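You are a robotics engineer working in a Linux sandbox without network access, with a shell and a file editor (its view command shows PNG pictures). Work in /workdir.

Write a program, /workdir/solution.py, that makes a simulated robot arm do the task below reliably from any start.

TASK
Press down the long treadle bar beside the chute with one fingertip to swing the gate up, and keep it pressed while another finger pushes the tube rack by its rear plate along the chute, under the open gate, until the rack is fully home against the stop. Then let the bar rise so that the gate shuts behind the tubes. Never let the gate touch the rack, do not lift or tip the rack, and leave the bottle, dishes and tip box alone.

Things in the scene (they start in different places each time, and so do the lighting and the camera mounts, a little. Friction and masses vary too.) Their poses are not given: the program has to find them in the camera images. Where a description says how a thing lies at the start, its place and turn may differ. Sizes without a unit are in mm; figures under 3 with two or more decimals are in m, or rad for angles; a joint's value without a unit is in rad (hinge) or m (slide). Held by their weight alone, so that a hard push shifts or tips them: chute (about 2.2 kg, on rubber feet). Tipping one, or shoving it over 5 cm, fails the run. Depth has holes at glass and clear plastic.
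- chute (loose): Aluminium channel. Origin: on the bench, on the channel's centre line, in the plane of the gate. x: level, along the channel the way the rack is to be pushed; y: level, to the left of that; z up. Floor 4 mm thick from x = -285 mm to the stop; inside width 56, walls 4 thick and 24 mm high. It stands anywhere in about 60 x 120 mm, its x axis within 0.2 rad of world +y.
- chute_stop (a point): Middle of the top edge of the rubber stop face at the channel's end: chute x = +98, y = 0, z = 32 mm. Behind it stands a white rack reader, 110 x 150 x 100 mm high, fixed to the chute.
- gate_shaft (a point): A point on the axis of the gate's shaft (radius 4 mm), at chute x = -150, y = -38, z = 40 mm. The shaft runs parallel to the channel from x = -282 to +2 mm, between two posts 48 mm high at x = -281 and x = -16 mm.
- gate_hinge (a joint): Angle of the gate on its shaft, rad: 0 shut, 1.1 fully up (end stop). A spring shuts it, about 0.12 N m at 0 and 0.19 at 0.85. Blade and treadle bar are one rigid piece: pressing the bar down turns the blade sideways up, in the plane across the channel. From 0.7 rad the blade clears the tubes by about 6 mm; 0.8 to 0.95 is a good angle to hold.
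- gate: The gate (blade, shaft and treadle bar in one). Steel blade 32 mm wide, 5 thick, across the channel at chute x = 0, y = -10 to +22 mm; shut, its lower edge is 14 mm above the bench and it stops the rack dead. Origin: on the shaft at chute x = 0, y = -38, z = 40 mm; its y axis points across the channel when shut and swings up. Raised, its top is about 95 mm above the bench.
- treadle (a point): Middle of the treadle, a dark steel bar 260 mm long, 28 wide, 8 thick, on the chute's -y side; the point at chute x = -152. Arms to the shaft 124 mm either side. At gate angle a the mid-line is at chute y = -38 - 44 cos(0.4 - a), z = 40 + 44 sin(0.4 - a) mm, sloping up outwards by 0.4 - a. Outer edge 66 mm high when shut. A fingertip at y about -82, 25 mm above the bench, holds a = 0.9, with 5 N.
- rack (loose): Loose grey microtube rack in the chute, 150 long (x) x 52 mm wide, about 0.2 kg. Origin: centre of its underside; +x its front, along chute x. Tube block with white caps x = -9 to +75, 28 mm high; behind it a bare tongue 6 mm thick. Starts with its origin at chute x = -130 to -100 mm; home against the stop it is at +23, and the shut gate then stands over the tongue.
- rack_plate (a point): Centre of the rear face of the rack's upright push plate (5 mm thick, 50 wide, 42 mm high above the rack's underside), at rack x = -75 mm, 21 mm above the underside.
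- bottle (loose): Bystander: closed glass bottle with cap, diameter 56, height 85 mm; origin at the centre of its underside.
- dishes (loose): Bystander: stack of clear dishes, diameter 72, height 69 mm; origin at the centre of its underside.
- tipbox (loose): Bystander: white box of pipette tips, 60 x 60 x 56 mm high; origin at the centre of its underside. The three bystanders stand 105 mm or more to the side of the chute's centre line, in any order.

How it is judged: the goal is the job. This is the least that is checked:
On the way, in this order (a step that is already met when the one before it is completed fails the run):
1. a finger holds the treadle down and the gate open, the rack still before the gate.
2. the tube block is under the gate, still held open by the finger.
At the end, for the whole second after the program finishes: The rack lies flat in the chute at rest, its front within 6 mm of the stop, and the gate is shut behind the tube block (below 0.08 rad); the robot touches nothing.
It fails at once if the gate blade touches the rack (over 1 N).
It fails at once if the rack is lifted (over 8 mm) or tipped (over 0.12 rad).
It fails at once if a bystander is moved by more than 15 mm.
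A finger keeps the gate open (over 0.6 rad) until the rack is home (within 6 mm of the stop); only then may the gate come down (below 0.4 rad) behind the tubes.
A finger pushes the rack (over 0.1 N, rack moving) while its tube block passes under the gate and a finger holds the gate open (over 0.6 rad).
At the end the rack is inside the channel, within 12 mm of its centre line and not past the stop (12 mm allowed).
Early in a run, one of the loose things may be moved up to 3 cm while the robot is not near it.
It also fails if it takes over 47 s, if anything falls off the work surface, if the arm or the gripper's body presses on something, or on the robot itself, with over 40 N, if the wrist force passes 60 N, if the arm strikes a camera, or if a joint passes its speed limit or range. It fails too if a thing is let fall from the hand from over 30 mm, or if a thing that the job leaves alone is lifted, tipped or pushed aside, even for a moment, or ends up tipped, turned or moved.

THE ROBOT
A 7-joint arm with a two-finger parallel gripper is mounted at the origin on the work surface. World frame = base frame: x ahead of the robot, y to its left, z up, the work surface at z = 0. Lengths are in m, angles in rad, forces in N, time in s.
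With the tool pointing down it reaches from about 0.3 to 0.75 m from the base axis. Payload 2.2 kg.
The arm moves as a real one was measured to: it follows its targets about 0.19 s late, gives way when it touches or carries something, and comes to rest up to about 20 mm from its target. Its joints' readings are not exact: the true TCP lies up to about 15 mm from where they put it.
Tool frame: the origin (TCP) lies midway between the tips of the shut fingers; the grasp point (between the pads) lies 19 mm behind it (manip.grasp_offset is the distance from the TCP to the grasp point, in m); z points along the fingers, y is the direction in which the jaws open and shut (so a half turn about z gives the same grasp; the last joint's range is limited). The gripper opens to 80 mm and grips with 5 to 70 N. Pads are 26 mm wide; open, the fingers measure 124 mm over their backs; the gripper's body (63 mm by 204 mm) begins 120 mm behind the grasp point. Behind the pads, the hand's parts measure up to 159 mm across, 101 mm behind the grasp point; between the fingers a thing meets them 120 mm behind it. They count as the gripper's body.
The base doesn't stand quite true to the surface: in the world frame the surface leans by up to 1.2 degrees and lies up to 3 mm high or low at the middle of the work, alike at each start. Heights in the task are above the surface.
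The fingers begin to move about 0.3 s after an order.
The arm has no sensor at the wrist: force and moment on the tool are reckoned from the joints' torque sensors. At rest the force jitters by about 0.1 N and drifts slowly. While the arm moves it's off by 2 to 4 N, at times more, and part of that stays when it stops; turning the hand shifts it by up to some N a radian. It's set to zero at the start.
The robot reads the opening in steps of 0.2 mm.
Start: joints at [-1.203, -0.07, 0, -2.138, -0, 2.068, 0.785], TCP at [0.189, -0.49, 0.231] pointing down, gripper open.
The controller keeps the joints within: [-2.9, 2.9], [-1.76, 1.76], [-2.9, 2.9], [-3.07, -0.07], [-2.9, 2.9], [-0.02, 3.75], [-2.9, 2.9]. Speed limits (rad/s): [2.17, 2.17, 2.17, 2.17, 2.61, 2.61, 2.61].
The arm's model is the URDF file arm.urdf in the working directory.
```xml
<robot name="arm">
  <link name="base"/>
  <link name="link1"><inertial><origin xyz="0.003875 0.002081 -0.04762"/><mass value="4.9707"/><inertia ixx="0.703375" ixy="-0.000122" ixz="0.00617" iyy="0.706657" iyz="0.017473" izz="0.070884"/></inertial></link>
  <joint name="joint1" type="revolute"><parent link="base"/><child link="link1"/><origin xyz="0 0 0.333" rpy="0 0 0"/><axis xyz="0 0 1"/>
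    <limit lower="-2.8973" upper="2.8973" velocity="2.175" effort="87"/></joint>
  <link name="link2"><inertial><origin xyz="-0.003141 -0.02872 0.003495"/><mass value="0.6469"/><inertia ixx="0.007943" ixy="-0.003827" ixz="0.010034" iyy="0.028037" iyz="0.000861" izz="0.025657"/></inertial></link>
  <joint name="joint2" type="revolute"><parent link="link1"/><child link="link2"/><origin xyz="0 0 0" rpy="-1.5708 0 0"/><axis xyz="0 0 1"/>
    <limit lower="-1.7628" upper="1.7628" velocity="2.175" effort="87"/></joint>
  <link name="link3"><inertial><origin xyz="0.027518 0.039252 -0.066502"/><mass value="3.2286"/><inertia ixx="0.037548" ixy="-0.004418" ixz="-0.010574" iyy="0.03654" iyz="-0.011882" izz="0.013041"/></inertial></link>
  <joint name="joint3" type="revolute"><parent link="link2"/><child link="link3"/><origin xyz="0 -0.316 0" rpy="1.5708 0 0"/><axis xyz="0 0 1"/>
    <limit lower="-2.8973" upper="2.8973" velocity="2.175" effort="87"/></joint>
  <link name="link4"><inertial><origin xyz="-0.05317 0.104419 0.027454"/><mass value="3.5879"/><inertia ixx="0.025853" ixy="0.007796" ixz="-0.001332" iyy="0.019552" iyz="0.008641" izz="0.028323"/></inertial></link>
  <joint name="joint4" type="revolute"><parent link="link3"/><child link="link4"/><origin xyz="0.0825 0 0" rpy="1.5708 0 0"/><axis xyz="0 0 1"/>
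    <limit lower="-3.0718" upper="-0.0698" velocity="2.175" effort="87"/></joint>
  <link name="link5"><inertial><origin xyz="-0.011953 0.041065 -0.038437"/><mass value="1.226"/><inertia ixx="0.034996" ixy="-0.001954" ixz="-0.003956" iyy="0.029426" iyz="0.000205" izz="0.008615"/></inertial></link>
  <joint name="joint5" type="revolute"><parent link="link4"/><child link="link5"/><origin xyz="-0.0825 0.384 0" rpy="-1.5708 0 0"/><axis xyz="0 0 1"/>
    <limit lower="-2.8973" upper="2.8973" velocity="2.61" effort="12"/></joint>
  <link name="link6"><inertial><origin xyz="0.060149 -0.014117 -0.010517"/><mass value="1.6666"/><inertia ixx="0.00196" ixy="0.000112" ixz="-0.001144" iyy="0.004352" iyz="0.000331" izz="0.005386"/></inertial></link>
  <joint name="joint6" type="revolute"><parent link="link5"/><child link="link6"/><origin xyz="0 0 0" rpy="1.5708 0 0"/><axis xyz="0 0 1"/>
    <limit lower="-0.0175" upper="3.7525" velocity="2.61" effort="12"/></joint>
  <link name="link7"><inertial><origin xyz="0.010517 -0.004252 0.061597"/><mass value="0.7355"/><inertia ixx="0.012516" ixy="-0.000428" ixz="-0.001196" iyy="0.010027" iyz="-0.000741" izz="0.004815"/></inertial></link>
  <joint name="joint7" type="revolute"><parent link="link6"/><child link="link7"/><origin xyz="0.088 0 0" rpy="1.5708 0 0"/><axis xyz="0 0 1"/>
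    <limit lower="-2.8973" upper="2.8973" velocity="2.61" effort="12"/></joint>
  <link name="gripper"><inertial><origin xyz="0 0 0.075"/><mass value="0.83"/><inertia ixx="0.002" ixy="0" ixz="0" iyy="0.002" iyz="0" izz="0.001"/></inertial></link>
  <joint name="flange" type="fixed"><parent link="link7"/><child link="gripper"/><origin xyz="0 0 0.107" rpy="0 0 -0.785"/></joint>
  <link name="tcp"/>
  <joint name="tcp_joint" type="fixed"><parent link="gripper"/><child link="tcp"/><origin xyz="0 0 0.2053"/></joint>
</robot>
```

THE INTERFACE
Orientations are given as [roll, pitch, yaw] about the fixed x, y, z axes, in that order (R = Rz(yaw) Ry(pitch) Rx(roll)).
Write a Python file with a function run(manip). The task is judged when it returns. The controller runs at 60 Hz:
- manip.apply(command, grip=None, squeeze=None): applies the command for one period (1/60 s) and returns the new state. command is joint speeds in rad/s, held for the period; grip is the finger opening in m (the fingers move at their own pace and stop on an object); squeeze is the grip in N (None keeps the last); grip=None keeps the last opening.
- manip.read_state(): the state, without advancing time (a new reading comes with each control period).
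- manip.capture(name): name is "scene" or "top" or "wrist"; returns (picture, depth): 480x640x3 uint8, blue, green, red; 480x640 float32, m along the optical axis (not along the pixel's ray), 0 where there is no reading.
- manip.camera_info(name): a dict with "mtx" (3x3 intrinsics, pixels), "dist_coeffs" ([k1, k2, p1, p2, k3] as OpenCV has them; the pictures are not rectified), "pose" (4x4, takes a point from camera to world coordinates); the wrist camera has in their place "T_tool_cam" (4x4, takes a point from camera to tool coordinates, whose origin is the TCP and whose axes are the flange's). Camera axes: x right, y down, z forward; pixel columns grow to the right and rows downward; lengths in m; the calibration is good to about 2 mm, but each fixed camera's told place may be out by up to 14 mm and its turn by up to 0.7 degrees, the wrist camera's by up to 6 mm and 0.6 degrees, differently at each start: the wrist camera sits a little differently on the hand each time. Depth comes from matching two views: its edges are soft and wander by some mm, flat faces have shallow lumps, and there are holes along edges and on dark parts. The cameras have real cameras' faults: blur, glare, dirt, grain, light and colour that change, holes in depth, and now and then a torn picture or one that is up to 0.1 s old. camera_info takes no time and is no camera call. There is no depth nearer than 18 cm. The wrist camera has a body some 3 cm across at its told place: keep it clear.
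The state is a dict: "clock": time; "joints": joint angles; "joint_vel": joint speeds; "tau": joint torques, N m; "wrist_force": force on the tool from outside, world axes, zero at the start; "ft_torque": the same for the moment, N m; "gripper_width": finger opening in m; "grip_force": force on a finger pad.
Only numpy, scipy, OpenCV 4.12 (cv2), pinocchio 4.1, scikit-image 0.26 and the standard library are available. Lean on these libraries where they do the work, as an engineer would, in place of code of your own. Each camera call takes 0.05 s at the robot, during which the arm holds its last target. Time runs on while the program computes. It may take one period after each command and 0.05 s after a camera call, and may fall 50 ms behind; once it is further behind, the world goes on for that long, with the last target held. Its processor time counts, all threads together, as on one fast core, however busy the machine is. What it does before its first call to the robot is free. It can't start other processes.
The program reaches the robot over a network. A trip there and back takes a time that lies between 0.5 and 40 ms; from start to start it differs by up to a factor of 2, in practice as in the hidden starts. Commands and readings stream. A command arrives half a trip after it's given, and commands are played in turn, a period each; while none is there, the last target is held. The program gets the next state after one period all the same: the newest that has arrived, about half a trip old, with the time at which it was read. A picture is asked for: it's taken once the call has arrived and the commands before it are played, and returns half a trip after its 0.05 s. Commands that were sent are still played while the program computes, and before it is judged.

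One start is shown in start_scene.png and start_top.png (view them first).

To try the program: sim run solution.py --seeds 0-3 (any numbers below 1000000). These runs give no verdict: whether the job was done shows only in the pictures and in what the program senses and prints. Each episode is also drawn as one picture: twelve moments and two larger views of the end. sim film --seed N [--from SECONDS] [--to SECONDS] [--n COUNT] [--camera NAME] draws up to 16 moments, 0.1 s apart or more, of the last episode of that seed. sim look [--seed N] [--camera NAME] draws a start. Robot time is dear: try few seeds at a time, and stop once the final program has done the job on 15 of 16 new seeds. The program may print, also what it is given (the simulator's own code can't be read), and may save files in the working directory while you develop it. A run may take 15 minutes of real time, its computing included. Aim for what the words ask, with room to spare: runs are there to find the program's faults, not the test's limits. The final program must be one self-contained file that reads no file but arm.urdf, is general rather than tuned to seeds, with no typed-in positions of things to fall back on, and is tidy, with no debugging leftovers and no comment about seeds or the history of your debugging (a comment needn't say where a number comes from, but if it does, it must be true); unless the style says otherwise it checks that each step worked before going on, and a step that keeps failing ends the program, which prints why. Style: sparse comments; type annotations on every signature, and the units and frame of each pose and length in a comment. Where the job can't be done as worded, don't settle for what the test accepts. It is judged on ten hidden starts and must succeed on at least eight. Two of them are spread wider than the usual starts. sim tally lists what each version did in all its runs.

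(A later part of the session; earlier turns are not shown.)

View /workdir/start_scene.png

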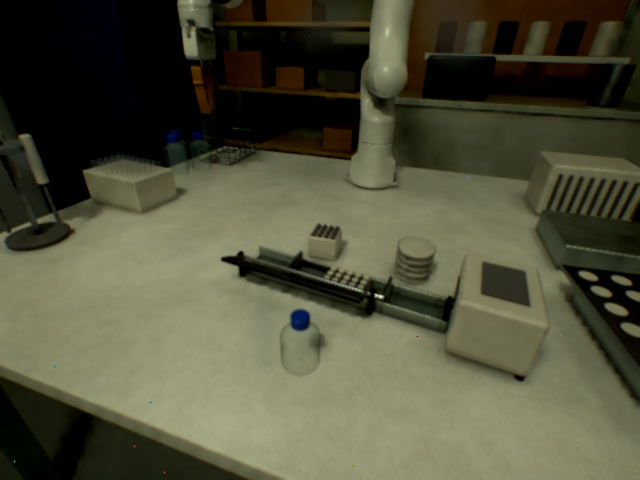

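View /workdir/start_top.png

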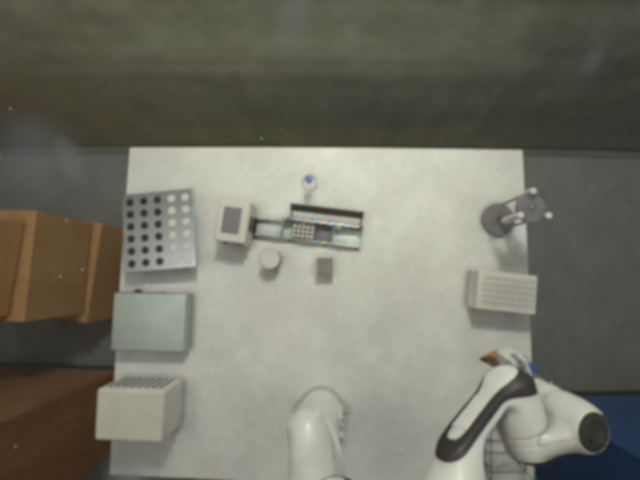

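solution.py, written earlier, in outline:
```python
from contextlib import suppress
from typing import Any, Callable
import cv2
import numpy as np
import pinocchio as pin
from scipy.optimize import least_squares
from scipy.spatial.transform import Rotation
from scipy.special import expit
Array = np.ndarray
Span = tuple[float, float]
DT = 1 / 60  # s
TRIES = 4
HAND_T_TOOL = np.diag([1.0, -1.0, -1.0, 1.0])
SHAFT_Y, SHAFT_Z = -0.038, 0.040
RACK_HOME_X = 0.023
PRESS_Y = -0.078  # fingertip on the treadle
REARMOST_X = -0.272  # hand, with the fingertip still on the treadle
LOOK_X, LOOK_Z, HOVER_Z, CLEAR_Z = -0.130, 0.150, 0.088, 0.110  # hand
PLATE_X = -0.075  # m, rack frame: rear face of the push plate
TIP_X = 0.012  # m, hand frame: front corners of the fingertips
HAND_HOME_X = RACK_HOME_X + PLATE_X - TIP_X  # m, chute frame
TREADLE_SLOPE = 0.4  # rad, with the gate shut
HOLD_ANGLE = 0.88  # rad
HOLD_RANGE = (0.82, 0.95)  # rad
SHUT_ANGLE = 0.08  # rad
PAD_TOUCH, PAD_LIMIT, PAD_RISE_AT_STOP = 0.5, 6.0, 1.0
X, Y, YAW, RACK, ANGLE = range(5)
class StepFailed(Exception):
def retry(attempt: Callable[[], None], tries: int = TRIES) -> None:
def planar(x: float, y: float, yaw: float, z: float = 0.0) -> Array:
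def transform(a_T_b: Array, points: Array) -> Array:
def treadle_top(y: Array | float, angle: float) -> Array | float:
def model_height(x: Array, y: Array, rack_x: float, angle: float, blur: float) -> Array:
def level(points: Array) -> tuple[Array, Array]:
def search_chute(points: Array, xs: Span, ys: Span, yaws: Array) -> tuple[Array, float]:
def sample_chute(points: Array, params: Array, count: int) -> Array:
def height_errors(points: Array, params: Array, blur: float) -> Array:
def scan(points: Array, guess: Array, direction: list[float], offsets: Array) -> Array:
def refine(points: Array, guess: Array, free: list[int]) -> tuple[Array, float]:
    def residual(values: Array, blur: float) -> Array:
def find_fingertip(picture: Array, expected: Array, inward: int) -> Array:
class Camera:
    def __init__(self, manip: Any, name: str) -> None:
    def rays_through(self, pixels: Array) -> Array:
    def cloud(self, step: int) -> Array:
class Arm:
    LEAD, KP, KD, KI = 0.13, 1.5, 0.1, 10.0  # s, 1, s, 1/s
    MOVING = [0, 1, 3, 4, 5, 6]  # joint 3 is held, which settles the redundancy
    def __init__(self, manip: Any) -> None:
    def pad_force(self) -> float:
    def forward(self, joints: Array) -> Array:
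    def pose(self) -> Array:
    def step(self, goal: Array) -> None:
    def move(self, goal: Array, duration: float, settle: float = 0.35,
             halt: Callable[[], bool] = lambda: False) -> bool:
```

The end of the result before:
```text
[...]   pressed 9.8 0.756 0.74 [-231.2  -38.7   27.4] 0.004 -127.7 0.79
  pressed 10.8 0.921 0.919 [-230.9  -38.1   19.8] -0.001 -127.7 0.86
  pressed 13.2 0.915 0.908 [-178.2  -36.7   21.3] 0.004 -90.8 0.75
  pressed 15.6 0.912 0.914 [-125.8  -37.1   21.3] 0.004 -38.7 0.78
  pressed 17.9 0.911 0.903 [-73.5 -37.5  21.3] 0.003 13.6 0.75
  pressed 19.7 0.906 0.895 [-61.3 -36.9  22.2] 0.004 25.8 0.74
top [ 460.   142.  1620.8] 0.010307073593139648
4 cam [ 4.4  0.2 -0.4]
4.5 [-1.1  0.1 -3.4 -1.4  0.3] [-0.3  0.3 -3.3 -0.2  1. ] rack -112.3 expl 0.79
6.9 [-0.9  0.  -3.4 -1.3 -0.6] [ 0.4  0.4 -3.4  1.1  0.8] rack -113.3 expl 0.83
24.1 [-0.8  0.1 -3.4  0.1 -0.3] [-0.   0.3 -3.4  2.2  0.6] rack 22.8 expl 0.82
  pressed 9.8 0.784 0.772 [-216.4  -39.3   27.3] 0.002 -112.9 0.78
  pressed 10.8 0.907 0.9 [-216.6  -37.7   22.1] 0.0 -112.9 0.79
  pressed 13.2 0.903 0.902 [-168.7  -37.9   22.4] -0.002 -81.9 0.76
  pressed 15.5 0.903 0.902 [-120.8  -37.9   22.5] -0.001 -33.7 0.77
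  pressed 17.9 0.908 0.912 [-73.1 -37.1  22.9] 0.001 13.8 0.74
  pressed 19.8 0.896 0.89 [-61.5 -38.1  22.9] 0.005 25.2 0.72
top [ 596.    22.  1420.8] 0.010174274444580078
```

```bash
cd /workdir; cat > dev/neg.py <<'EOF'
import sys,pickle,glob; sys.path.insert(0,'.')
from solution import *
o=pickle.load(open(glob.glob('dev/data/r2_*')[0],'rb'))
class M:
    i=0
    def camera_info(s,n): return o[n+'_info']
    def capture(s,n): return o['caps'][s.i][1:3]
    def read_state(s): return o['caps'][s.i][3]
m=M(); j=Job(m); ts=np.array([c[3]['clock'] for c in o['caps']]); L=o['note']['looks']
def at(k):
    t,C,g,fit,hc=L[k]; m.i=np.where(ts<=t+1e-6)[0][-1]; j.world_T_chute=C; j.hand_T_cam=hc; j.rack_x=fit[3]
def t(name,f):
    try: f(); print(name,'passed',j.angle)
    except StepFailed as e: print(name,'->',e)
at(1); j.angle=.88; t('shut gate, told open',lambda:j.look([Y,YAW,ANGLE]))
at(1); j.angle=.88; t('hold_gate while hovering',j.hold_gate)
at(0); t('result check at the start',j.check_result)
at(-2); t('result check with gate open',j.check_result)
at(-1); t('result check at the end',j.check_result)
EOF
python3 dev/neg.py; sed -n '180,420p' solution.py; awk 'length>120' solution.py
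```

```text
shut gate, told open passed 0.006432080422133245
hold_gate while hovering -> the finger is not on the treadle
result check at the start -> gate at 0.01 rad, rack 145.0 mm from the stop
result check with gate open -> gate at 0.91 rad, rack -2.4 mm from the stop
Done: gate at 0.01 rad, rack 0.7 mm from the stop.
result check at the end passed 0.008007158413768225
    points = sample_chute(points, guess, 8000)
    raised = points[points[:, 2] > 0.008]
    if len(raised) < 500:
        raise StepFailed("the wrist camera gives too little depth on the chute")
    fit = guess.copy()

    def residual(values: Array, blur: float) -> Array:
        fit[free] = values
        return height_errors(points, fit, blur)

    scale = np.array([1.0, 1.0, 8.0, 1.0, 25.0])[free]
    for blur in (0.003, 0.001):
        fit[free] = least_squares(residual, fit[free], args=(blur,), loss="cauchy", f_scale=0.003 + 2 * blur,
                                  x_scale=scale, ftol=1e-4, max_nfev=15).x
    return fit, float(np.mean(np.abs(height_errors(raised, fit, 0.001)) < 0.005))


def find_fingertip(picture: Array, expected: Array, inward: int) -> Array:
    """Pixels (column, row) of a fingertip's front corner and of a point on its inner edge.

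    expected is roughly the corner's pixel; inward is +1 if the other finger lies to the right.
    """
    half, bleed = 40, 1.5  # pixels; blur spreads the finger's colour beyond its edge
    u, v = np.round(expected).astype(int)
    patch = picture[v - half:v + half + 1, u - half:u + half + 1]
    blue, _, red = cv2.split(cv2.medianBlur(np.ascontiguousarray(patch[:, ::inward]), 3).astype(np.float32))
    tint = cv2.GaussianBlur((red - blue) / (red + blue + 40), (0, 0), 0.8)
    ground, finger = np.median(tint[:, -20:]), np.percentile(tint[half:, :half], 75)
    orange = tint > ground + 0.35 * (finger - ground)
    _, labels, stats, _ = cv2.connectedComponentsWithStats(orange.astype(np.uint8))
    if finger - ground < 0.05 or len(stats) < 2:
        raise StepFailed("the wrist camera shows no fingertip")
    mask = labels == 1 + np.argmax(stats[1:, cv2.CC_STAT_AREA])
    top = int(np.argmax(mask.sum(axis=1) >= 2))
    rows = mask[top + 6:top + 21]
    if top == 0 or len(rows) < 15 or rows[:, -1].any():
        raise StepFailed("the fingertip's outline is unclear")
    edge = np.mean(half + 0.5 - np.argmax(rows[:, ::-1], axis=1)) - bleed
    return np.array([[u + inward * edge, v - half + row] for row in (top - 0.5 + bleed, top + 13)])


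class Camera:
    def __init__(self, manip: Any, name: str) -> None:
        self.manip, self.name = manip, name
        self.info = manip.camera_info(name)
        self.rays = self.rays_through(np.dstack(np.meshgrid(np.arange(640.0), np.arange(480.0)))).reshape(480, 640, 3)

    def rays_through(self, pixels: Array) -> Array:
        """Camera-frame rays with z = 1."""
        flat = cv2.undistortPoints(pixels.reshape(-1, 1, 2), self.info["mtx"], self.info["dist_coeffs"])
        return cv2.convertPointsToHomogeneous(flat)[:, 0]

    def cloud(self, step: int) -> Array:
        """Points (camera frame, m) from every step-th pixel of a new depth picture."""
        depth = self.manip.capture(self.name)[1]
        jump = cv2.morphologyEx(cv2.medianBlur(depth, 3), cv2.MORPH_GRADIENT, np.ones((3, 3), np.uint8))
        sound = ((depth > 0) & (jump < 0.035 * depth))[::step, ::step]  # soft edges smear points into shadows
        return self.rays[::step, ::step][sound] * depth[::step, ::step][sound, None]


class Arm:
    """Follows hand poses (world) with a joint loop that makes up for lag, friction and load."""

    LEAD, KP, KD, KI = 0.13, 1.5, 0.1, 10.0  # s, 1, s, 1/s
    MOVING = [0, 1, 3, 4, 5, 6]  # joint 3 is held, which settles the redundancy

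    def __init__(self, manip: Any) -> None:
        self.manip = manip
        self.model = pin.buildModelFromUrdf("arm.urdf")
        self.data = self.model.createData()
        self.tcp = self.model.getFrameId("tcp")
        self.state = manip.read_state()
        self.reference = np.array(self.state["joints"])
        self.target = self.reference.copy()
        self.integral = np.zeros(7)
        self.goal = self.forward(self.reference)

    @property
    def pad_force(self) -> float:
        return self.state["grip_force"]

    def forward(self, joints: Array) -> Array:
        """world_T_hand at the given joint angles."""
        pin.framesForwardKinematics(self.model, self.data, joints)
        return self.data.oMf[self.tcp].homogeneous @ HAND_T_TOOL

    def pose(self) -> Array:
        """world_T_hand now."""
        self.state = self.manip.read_state()
        return self.forward(np.array(self.state["joints"]))

    def step(self, goal: Array) -> None:
        """Follow goal (world_T_hand) for one period."""
        self.goal = goal
        now = self.forward(self.reference)
        shift = np.r_[goal[:3, 3] - now[:3, 3], pin.log3(goal[:3, :3] @ now[:3, :3].T)]
        jacobian = pin.computeFrameJacobian(self.model, self.data, self.reference, self.tcp, pin.LOCAL_WORLD_ALIGNED)
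        speed = np.zeros(7)
        speed[self.MOVING] = np.linalg.solve(jacobian[:, self.MOVING], shift) / DT
        error = self.reference - self.state["joints"]
        self.reference = self.reference + speed * DT
        self.integral = np.clip(self.integral + self.KI * error * DT, -0.15, 0.15)
        target = (self.reference + self.LEAD * speed + self.KP * error
                  + self.KD * (speed - self.state["joint_vel"]) + self.integral)
        command = np.clip((target - self.target) / DT, -1.6, 1.6)
        self.target += command * DT
        self.state = self.manip.apply(command)

    def move(self, goal: Array, duration: float, settle: float = 0.35,
             halt: Callable[[], bool] = lambda: False) -> bool:
        """Move straight to goal (world_T_hand) and settle there; False if halt() cut it short."""
        start, end = (np.r_[p[:3, 3], pin.rpy.matrixToRpy(p[:3, :3])] for p in (self.goal, goal))
        for time in np.arange(DT, duration + settle, DT):
            if halt():
                return False
            way = start + (end - start) * (1 - np.cos(np.pi * min(time / duration, 1))) / 2
            self.step(pin.SE3(pin.rpy.rpyToMatrix(way[3:]), way[:3]).homogeneous)
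        return True


class Job:
    def __init__(self, manip: Any) -> None:
        self.manip = manip
        self.top, self.wrist = Camera(manip, "top"), Camera(manip, "wrist")
        self.arm = Arm(manip)
        self.hand_T_cam = HAND_T_TOOL @ self.wrist.info["T_tool_cam"]
        self.half_opening = self.arm.state["gripper_width"] / 2  # m
        self.world_T_chute = np.eye(4)
        self.rack_x = 0.0  # m, chute frame
        self.angle = 0.0  # rad, of the gate
        self.press_z = treadle_top(PRESS_Y, HOLD_ANGLE)  # m, chute frame: hand height that holds the gate

    def hand(self) -> Array:
        """The hand's position (chute frame, m)."""
        return (np.linalg.inv(self.world_T_chute) @ self.arm.pose())[:3, 3]

    def station(self, x: float, z: float) -> Array:
        """world_T_hand at chute x and z (m), with one fingertip over the treadle."""
        return self.world_T_chute @ planar(x, PRESS_Y + self.half_opening, 0, z)

    def overloaded(self) -> bool:
        return self.arm.pad_force > PAD_LIMIT

    def look(self, free: list[int], search: bool = False) -> None:
        """Update the free parameters from the wrist camera; search allows for things having moved."""
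        def attempt() -> None:
            cloud = self.wrist.cloud(2)
            chute_T_cam = np.linalg.inv(self.world_T_chute) @ self.arm.pose() @ self.hand_T_cam
            chute_T_level, points = level(transform(chute_T_cam, cloud))
            guess = np.array([0.0, 0.0, 0.0, self.rack_x, self.angle])
            if search:
                guess[:3], _ = search_chute(points, (-0.072, 0.072), (-0.072, 0.072), np.linspace(-0.18, 0.18, 13))
                guess = scan(points, guess, [0, 0, 0, 1, 0], np.arange(-0.22, 0.06, 0.005) - self.rack_x)
                # The treadle's end casts a depth shadow, so the search is vague along the channel.
                along = [np.cos(guess[YAW]), np.sin(guess[YAW]), 0, -1, 0]
                guess = scan(points, guess, along, np.linspace(-0.04, 0.04, 21))
            fit, explained = refine(points, guess, free)
            if explained < 0.5:
                raise StepFailed(f"the wrist view does not match the chute ({explained:.0%} of it explained)")
            self.world_T_chute = self.world_T_chute @ chute_T_level @ planar(*fit[:3])
            self.rack_x, self.angle = fit[RACK], fit[ANGLE]

        retry(attempt)

    def find_chute(self) -> None:
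        """Find the chute anywhere in reach with the top camera, and bring the hand over it."""
        points = transform(self.top.info["pose"], self.top.cloud(1))  # world, m
        world_T_level, points = level(points[np.hypot(points[:, 0], points[:, 1]) < 0.95])
        place, misfit = search_chute(points, (0.3, 0.8), (-0.35, 0.35), np.pi / 2 + np.linspace(-0.55, 0.55, 23))
        if misfit > 0.15:
            raise StepFailed(f"the top camera shows no chute (misfit {misfit:.2f})")
        self.world_T_chute = world_T_level @ planar(*place)
        self.arm.move(self.station(LOOK_X, LOOK_Z), 3.4)

    def calibrate_camera(self) -> None:
        """Correct the wrist camera's place on the hand from where it sees the fingertips."""
        corners = np.array([[TIP_X, self.half_opening, 0], [TIP_X, -self.half_opening, 0]])  # hand frame, m
        expected = cv2.projectPoints(transform(np.linalg.inv(self.hand_T_cam), corners), np.zeros(3), np.zeros(3),
                                     self.wrist.info["mtx"], self.wrist.info["dist_coeffs"])[0][:, 0]
        picture = np.median([self.manip.capture("wrist")[0] for _ in range(3)], axis=0).astype(np.uint8)
        tips = [find_fingertip(picture, pixel, inward) for pixel, inward in zip(expected, (1, -1))]
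        rays = self.wrist.rays_through(np.array(tips)) @ self.hand_T_cam[:3, :3].T
        slopes = rays[:, :2] / -rays[:, 2:]
        corner, edge = slopes[0::2, 0], slopes[1::2, 1]
        height = 2 * self.half_opening / (edge[0] - edge[1])
        place = np.array([TIP_X - height * corner.mean(), -height * edge.mean(), height])  # hand frame, m
        if np.linalg.norm(place - self.hand_T_cam[:3, 3]) > 0.015:
            raise StepFailed("the wrist camera does not show the fingertips where they should be")
        self.hand_T_cam[:3, 3] = place

    def start_x(self) -> float:
        """Chute x (m) of the hand for coming down clear behind the push plate."""
        touching = self.rack_x + PLATE_X - TIP_X
        if touching < REARMOST_X + 0.005:
            raise StepFailed("no room for a finger behind the rack")
        return max(touching - 0.016, REARMOST_X)

    def line_up(self) -> None:
        """Hover over the starting place until a new look agrees with where the hand is."""
        self.angle = 0.0
        self.look([X, Y, YAW, RACK], search=True)
        for _ in range(TRIES):
            goal = self.station(self.start_x(), HOVER_Z)
            self.arm.move(goal, 0.7 + 9 * np.linalg.norm(goal[:3, 3] - self.arm.goal[:3, 3]))
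            self.look([X, Y, YAW, RACK], search=True)
            miss = np.linalg.norm(self.station(self.start_x(), HOVER_Z)[:3, 3] - self.arm.pose()[:3, 3])
            if miss < 0.005:
                return
        raise StepFailed(f"the hand does not settle over the treadle ({miss * 1000:.0f} mm off)")

    def hold_gate(self) -> None:
        """Measure the gate's angle, and trim the hand's height until the finger holds it well open."""
        for _ in range(TRIES):
            self.rack_x = max(self.rack_x, self.hand()[0] + TIP_X - PLATE_X)
            self.look([Y, YAW, ANGLE])
            x, y, z = self.hand()
            if self.arm.pad_force < PAD_TOUCH:
                raise StepFailed("the finger is not on the treadle")
            tip_offset = np.clip(z - treadle_top(y - self.half_opening, self.angle), -0.008, 0.008)
            self.press_z = treadle_top(PRESS_Y, HOLD_ANGLE) + tip_offset
            if HOLD_RANGE[0] < self.angle < HOLD_RANGE[1]:
                print(f"Gate held at {self.angle:.2f} rad, rack at chute x = {self.rack_x * 1000:.0f} mm.")
                return
            self.arm.move(self.station(x, self.press_z), 0.6, halt=self.overloaded)
        raise StepFailed(f"the gate stays at {self.angle:.2f} rad")

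    def open_gate(self) -> None:
        """Come down with one finger on the treadle and the other behind the plate."""
        self.line_up()
        x = self.start_x()
        arrived = self.arm.move(self.station(x, self.press_z), 2.4, halt=self.overloaded)
        try:
            if not arrived:
                raise StepFailed("a finger is blocked on the way down")
            self.angle = HOLD_ANGLE
            self.hold_gate()
        except StepFailed:
            self.arm.move(self.station(x, HOVER_Z), 1.5)
            raise

    def push_rack(self) -> None:
```

```bash
cd /workdir; sim run solution.py --seeds 100-103
```

```text
seed 100: ran (25.04 s, 1.63 s of it while the program computed)
  peaks (forces smoothed over 0.04 s; joint_speed as a share of its limit): {'wrist_N': 5.99, 'joint_speed': 0.27}
  printed:
    Gate held at 0.88 rad, rack at chute x = -102 mm.
    Gate held at 0.91 rad, rack at chute x = -74 mm.
    Gate held at 0.90 rad, rack at chute x = -30 mm.
    Gate held at 0.91 rad, rack at chute x = 14 mm.
    Done: gate at 0.01 rad, rack -0.0 mm from the stop.
seed 101: ran (26.02 s, 1.69 s of it while the program computed)
  peaks (forces smoothed over 0.04 s; joint_speed as a share of its limit): {'wrist_N': 7.35, 'joint_speed': 0.34}
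  printed:
    Gate held at 0.90 rad, rack at chute x = -122 mm.
    Gate held at 0.91 rad, rack at chute x = -88 mm.
    Gate held at 0.92 rad, rack at chute x = -36 mm.
    Gate held at 0.92 rad, rack at chute x = 13 mm.
    Done: gate at 0.01 rad, rack 0.4 mm from the stop.
seed 102: ran (24.38 s, 1.54 s of it while the program computed)
  peaks (forces smoothed over 0.04 s; joint_speed as a share of its limit): {'wrist_N': 5.94, 'joint_speed': 0.31}
  printed:
    Gate held at 0.85 rad, rack at chute x = -109 mm.
    Gate held at 0.89 rad, rack at chute x = -80 mm.
    Gate held at 0.89 rad, rack at chute x = -33 mm.
    Gate held at 0.92 rad, rack at chute x = 13 mm.
    Done: gate at 0.00 rad, rack 0.6 mm from the stop.
seed 103: ran (24.36 s, 1.5 s of it while the program computed)
  peaks (forces smoothed over 0.04 s; joint_speed as a share of its limit): {'wrist_N': 6.58, 'joint_speed': 0.33}
  printed:
    Gate held at 0.85 rad, rack at chute x = -105 mm.
    Gate held at 0.90 rad, rack at chute x = -77 mm.
    Gate held at 0.90 rad, rack at chute x = -32 mm.
    Gate held at 0.90 rad, rack at chute x = 13 mm.
    Done: gate at 0.01 rad, rack -0.6 mm from the stop.
seed 100 drawn, picture: /workdir/pics/film_9_100.png
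seed 101 drawn, picture: /workdir/pics/film_9_101.png
seed 102 drawn, picture: /workdir/pics/film_9_102.png
seed 103 drawn, picture: /workdir/pics/film_9_103.png
4 run
```

View /workdir/pics/film_9_101.png

```bash
cd /workdir; sim film --seed 101 --from 8 --to 23 --n 12 --camera wrist
```

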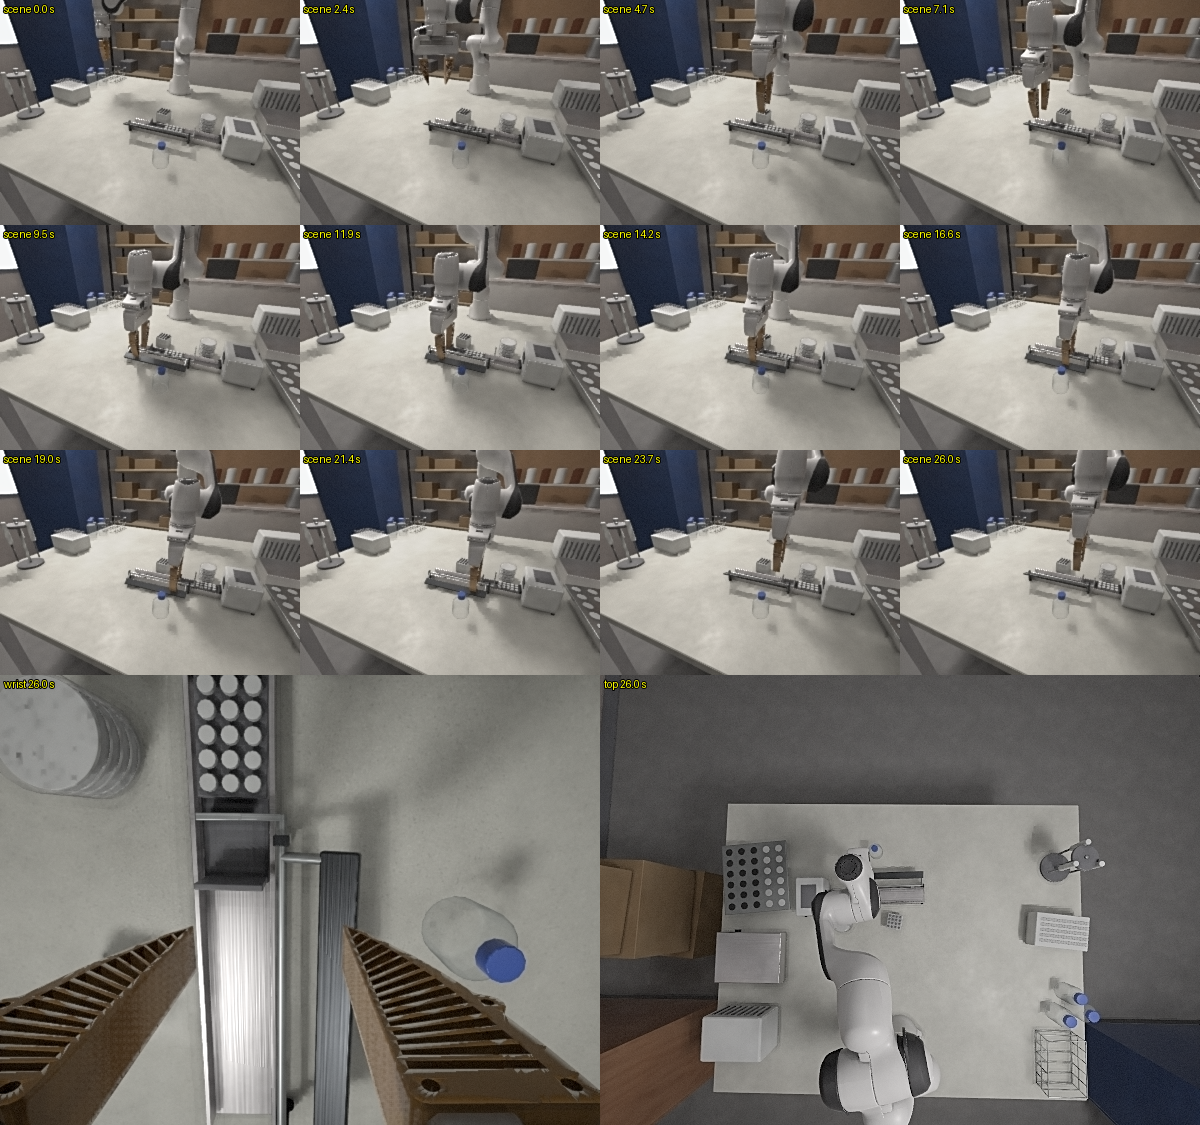

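```text
picture: /workdir/pics/part_0_101.png
```

View /workdir/pics/part_0_101.png

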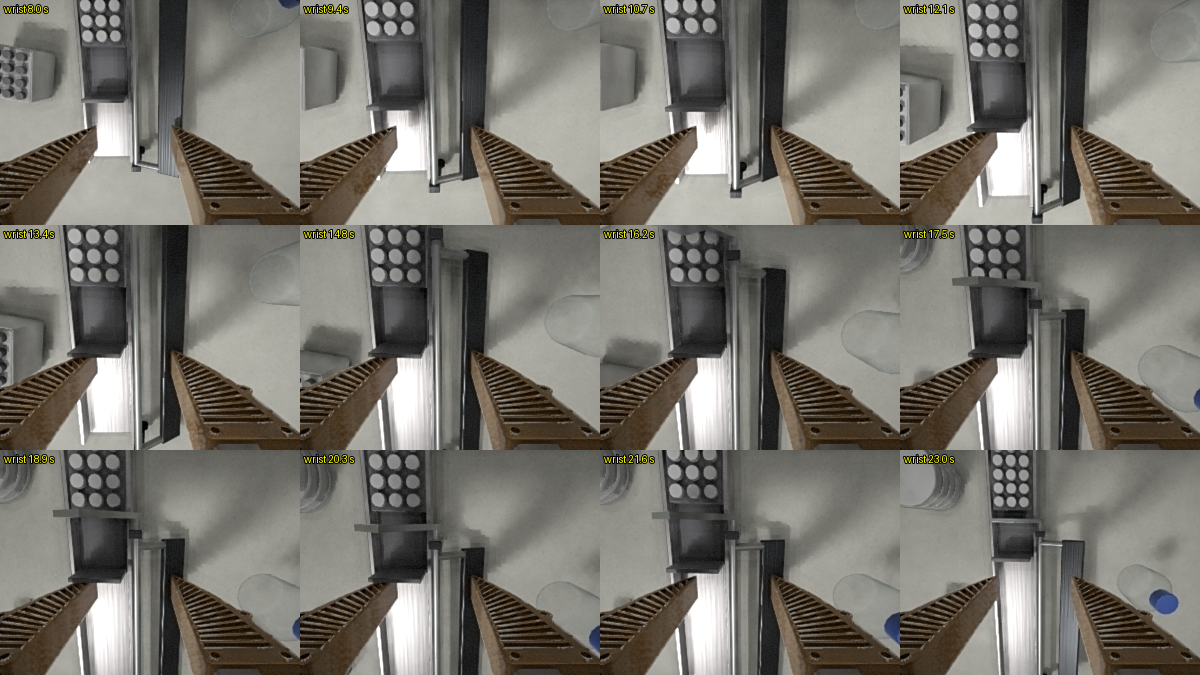

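```bash
cd /workdir; sim run solution.py --seeds 104-109
```

```text
seed 104: ran (24.25 s, 1.54 s of it while the program computed)
  peaks (forces smoothed over 0.04 s; joint_speed as a share of its limit): {'wrist_N': 6.67, 'joint_speed': 0.28}
  printed:
    Gate held at 0.84 rad, rack at chute x = -120 mm.
    Gate held at 0.92 rad, rack at chute x = -86 mm.
    Gate held at 0.91 rad, rack at chute x = -36 mm.
    Gate held at 0.91 rad, rack at chute x = 13 mm.
    Done: gate at 0.00 rad, rack -0.4 mm from the stop.
seed 105: ran (25.06 s, 1.52 s of it while the program computed)
  peaks (forces smoothed over 0.04 s; joint_speed as a share of its limit): {'wrist_N': 6.28, 'joint_speed': 0.3}
  printed:
    Gate held at 0.88 rad, rack at chute x = -118 mm.
    Gate held at 0.92 rad, rack at chute x = -85 mm.
    Gate held at 0.91 rad, rack at chute x = -35 mm.
    Gate held at 0.92 rad, rack at chute x = 14 mm.
    Done: gate at 0.01 rad, rack 1.2 mm from the stop.
seed 106: ran (24.12 s, 1.52 s of it while the program computed)
  peaks (forces smoothed over 0.04 s; joint_speed as a share of its limit): {'wrist_N': 6.89, 'joint_speed': 0.34}
  printed:
    Gate held at 0.84 rad, rack at chute x = -102 mm.
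    Gate held at 0.90 rad, rack at chute x = -75 mm.
    Gate held at 0.89 rad, rack at chute x = -31 mm.
    Gate held at 0.90 rad, rack at chute x = 13 mm.
    Done: gate at 0.01 rad, rack 0.3 mm from the stop.
seed 107: ran (24.31 s, 1.63 s of it while the program computed)
  peaks (forces smoothed over 0.04 s; joint_speed as a share of its limit): {'wrist_N': 8.04, 'joint_speed': 0.3}
  printed:
    Gate held at 0.82 rad, rack at chute x = -117 mm.
    Gate held at 0.91 rad, rack at chute x = -84 mm.
    Gate held at 0.91 rad, rack at chute x = -35 mm.
    Gate held at 0.91 rad, rack at chute x = 14 mm.
    Done: gate at 0.01 rad, rack 0.2 mm from the stop.
seed 108: ran (24.45 s, 1.68 s of it while the program computed)
  peaks (forces smoothed over 0.04 s; joint_speed as a share of its limit): {'wrist_N': 6.38, 'joint_speed': 0.32}
  printed:
    Gate held at 0.83 rad, rack at chute x = -124 mm.
    Gate held at 0.91 rad, rack at chute x = -89 mm.
    Gate held at 0.90 rad, rack at chute x = -38 mm.
    Gate held at 0.91 rad, rack at chute x = 13 mm.
    Done: gate at 0.02 rad, rack -0.4 mm from the stop.
seed 109: ran (5.97 s, 0.28 s of it while the program computed)
  peaks (forces smoothed over 0.04 s; joint_speed as a share of its limit): {'wrist_N': 1.17, 'joint_speed': 0.28}
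  printed:
    Stopped in calibrate_camera: the fingertip's outline is unclear.
seed 104 drawn, picture: /workdir/pics/film_15_104.png
seed 105 drawn, picture: /workdir/pics/film_15_105.png
seed 106 drawn, picture: /workdir/pics/film_15_106.png
seed 107 drawn, picture: /workdir/pics/film_15_107.png
seed 108 drawn, picture: /workdir/pics/film_15_108.png
seed 109 drawn, picture: /workdir/pics/film_15_109.png
6 run
```

```bash
cd /workdir; cp solution.py dev/v1.py; cat solution.py dev/rec.py > dev/try2.py; sim run dev/try2.py --seeds 109; f=$(ls -t dev/data/*.pkl | head -1); echo $f; cat > dev/an6.py <<'EOF'
import pickle,sys,cv2,numpy as np
o=pickle.load(open(sys.argv[1],'rb')); n,im,d,s,_=o['caps'][1]
p=np.median([c[1] for c in o['caps'][1:4]],axis=0).astype(np.uint8)
b,g,r=cv2.split(cv2.medianBlur(p,3).astype(np.float32)); t=(r-b)/(r+b+40)
lo,hi=np.percentile(d[d>0],[1,99]); dv=cv2.applyColorMap(np.clip((d-lo)/(hi-lo)*255,0,255).astype(np.uint8),cv2.COLORMAP_TURBO); dv[d==0]=0
tv=cv2.applyColorMap(np.clip((t+.1)/.6*255,0,255).astype(np.uint8),cv2.COLORMAP_TURBO)
z=lambda a:cv2.resize(a[200:340,130:430],(640,300),interpolation=0)
cv2.imwrite('pics/t.png',np.vstack([np.hstack([p,dv]),np.hstack([z(p),z(tv)])]))
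EOF
python3 dev/an6.py $f
```

View /workdir/pics/t.png

```text
seed 109: ran (6.02 s, 0.33 s of it while the program computed)
  peaks (forces smoothed over 0.04 s; joint_speed as a share of its limit): {'wrist_N': 1.17, 'joint_speed': 0.28}
  printed:
    Stopped in calibrate_camera: the fingertip's outline is unclear.
    saved 5
seed 109 drawn, picture: /workdir/pics/film_16_109.png
1 run
dev/data/r5_21155.pkl
```

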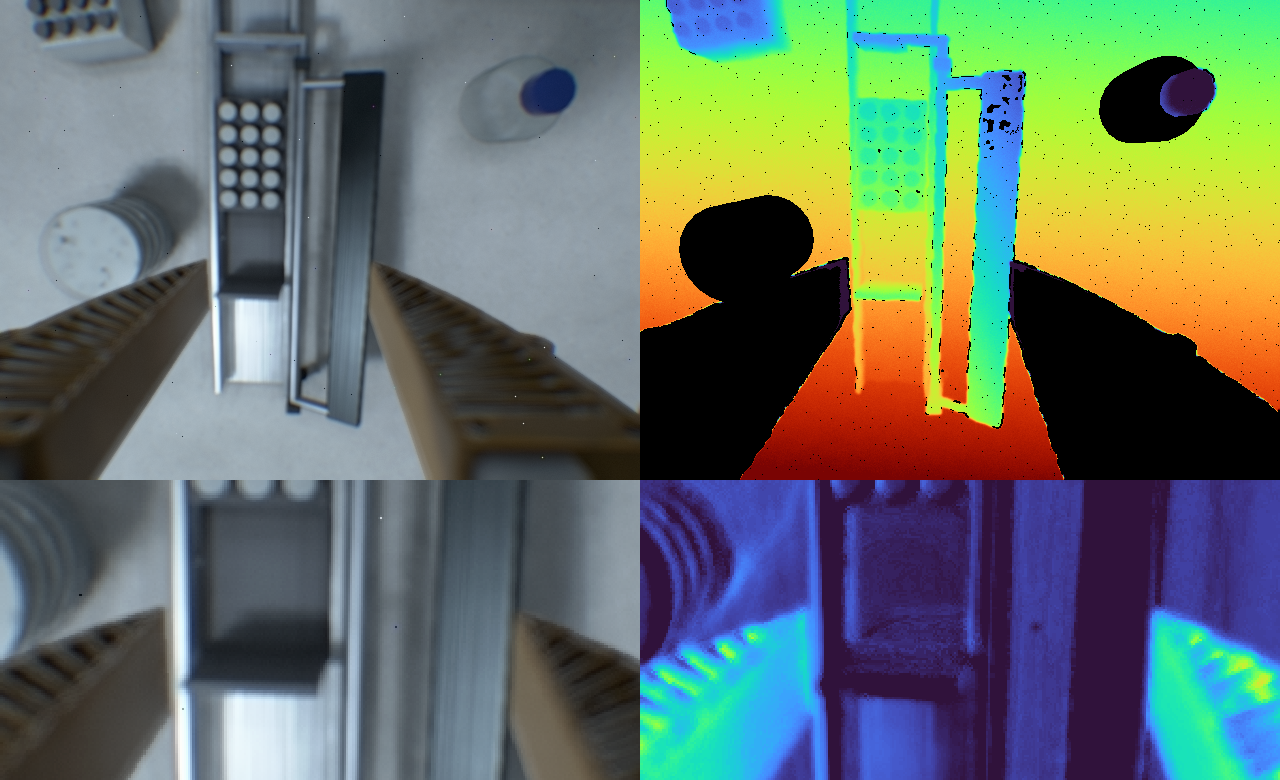

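```bash
cd /workdir; cat > dev/an7.py <<'EOF'
import sys,pickle,glob; sys.path.insert(0,'.'); sys.path.insert(0,'dev')
import v1 as S
from v1 import *
np.set_printoptions(precision=1,suppress=True,linewidth=200)
col=S.find_fingertip
def dep(depth,expected,inward,bleed=0):
    half=30;u,v=np.round(expected).astype(int)
    patch=depth[v-half:v+half+21,u-half:u+half+1][:,::inward]
    near=cv2.medianBlur((patch<0.23).astype(np.uint8),3)
    _,labels,stats,_=cv2.connectedComponentsWithStats(near)
    mask=labels==1+np.argmax(stats[1:,cv2.CC_STAT_AREA])
    top=int(np.argmax(mask.sum(axis=1)>=2)); rows=mask[top+6:top+37]
    edge=np.mean(half+.5-np.argmax(rows[:,::-1],axis=1))-bleed
    return np.array([[u+inward*edge,v-half+r] for r in (top-.5+bleed,top+5.5+len(rows)/2)])
for f in sorted(glob.glob('dev/data/*.pkl')):
    o=pickle.load(open(f,'rb'))
    class M:
        i=0
        def camera_info(s,n): return o[n+'_info']
        def capture(s,n): return o['caps'][s.i][1:3]
        def read_state(s): return o['caps'][s.i][3]
    m=M(); j=Job(m); told=j.hand_T_cam.copy(); print(f)
    idx=[2,3,6,7,8,9] if 'ex' in f else [1,13,14] if 'r1' in f else [1,2,3,4,-1]
    for i in idx:
        if i>=len(o['caps']): continue
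        m.i=i; out=[]
        for fn in (col,lambda p,e,w:dep(o['caps'][i][2],e,w)):
            S.find_fingertip=fn; j.hand_T_cam=told.copy()
            try: j.calibrate_camera(); out.append((j.hand_T_cam-told)[:3,3]*1000)
            except StepFailed as e: out.append('fail')
        print('  ',i,*out)
EOF
python3 dev/an7.py
```

```text
dev/data/ex0.pkl
   2 [ 4.5  1.1 -0.2] [3.6 0.8 3. ]
   3 [ 4.   1.1 -0.7] fail
   6 [4.8 0.7 0. ] [2.7 0.8 1.5]
   7 [ 4.   1.5 -1.8] [3.8 0.9 1.1]
   8 [ 4.5  1.  -1.8] [3.9 0.9 1.2]
   9 [ 4.1  1.2 -2.1] [4.  0.5 2.4]
dev/data/r1_2446.pkl
   1 [ 3.8  0.6 -0.7] [4.1 0.7 2.7]
   13 [ 3.8  0.7 -2.3] fail
   14 [ 4.1  1.  -1.2] [3.5 0.7 0.9]
dev/data/r2_4086.pkl
   1 [ 3.4 -4.8  0.6] [ 3.6 -5.9  4.5]
   2 [ 3.4 -4.7  0.5] [ 2.9 -5.   2.3]
   3 [ 3.4 -4.7  0.5] [ 3.2 -5.   1.6]
   4 [ 3.4 -4.8  0.7] [ 3.6 -5.2  2.1]
   -1 [ 3.6 -4.8  0.5] [ 3.1 -5.2  2.2]
dev/data/r3_4090.pkl
   1 [ 0.9 -0.1 -1.8] [ 0.5 -1.   1.1]
   2 [ 1.  -0.  -1.4] [ 0.5 -1.   2.1]
   3 [ 1.  -0.1 -1.5] [ 0.9 -1.1  2.6]
   4 [ 1.  -0.  -1.4] [ 0.9 -1.3  2.6]
   -1 [-1.   0.4 -4.8] [-0.3 -1.6  2.8]
dev/data/r4_4087.pkl
   1 [ 4.4  0.2 -0.4] [ 5.5 -0.1  5.5]
   2 [ 4.4  0.2 -0.4] [4.8 0.1 5.8]
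   3 [ 4.4  0.2 -0.4] [4.8 0.3 3.4]
   4 [ 4.4  0.2 -0.4] [5.  0.  4.9]
   -1 [ 4.5  0.8 -0.2] [5.1 0.1 4.4]
dev/data/r5_21155.pkl
   1 fail [-2.3  5.1  3.7]
   2 fail [-1.8  5.   3.8]
   3 fail [-1.5  5.3  2.3]
   4 fail [-1.8  5.   2.1]
   -1 fail [-1.8  5.2  2.9]
```

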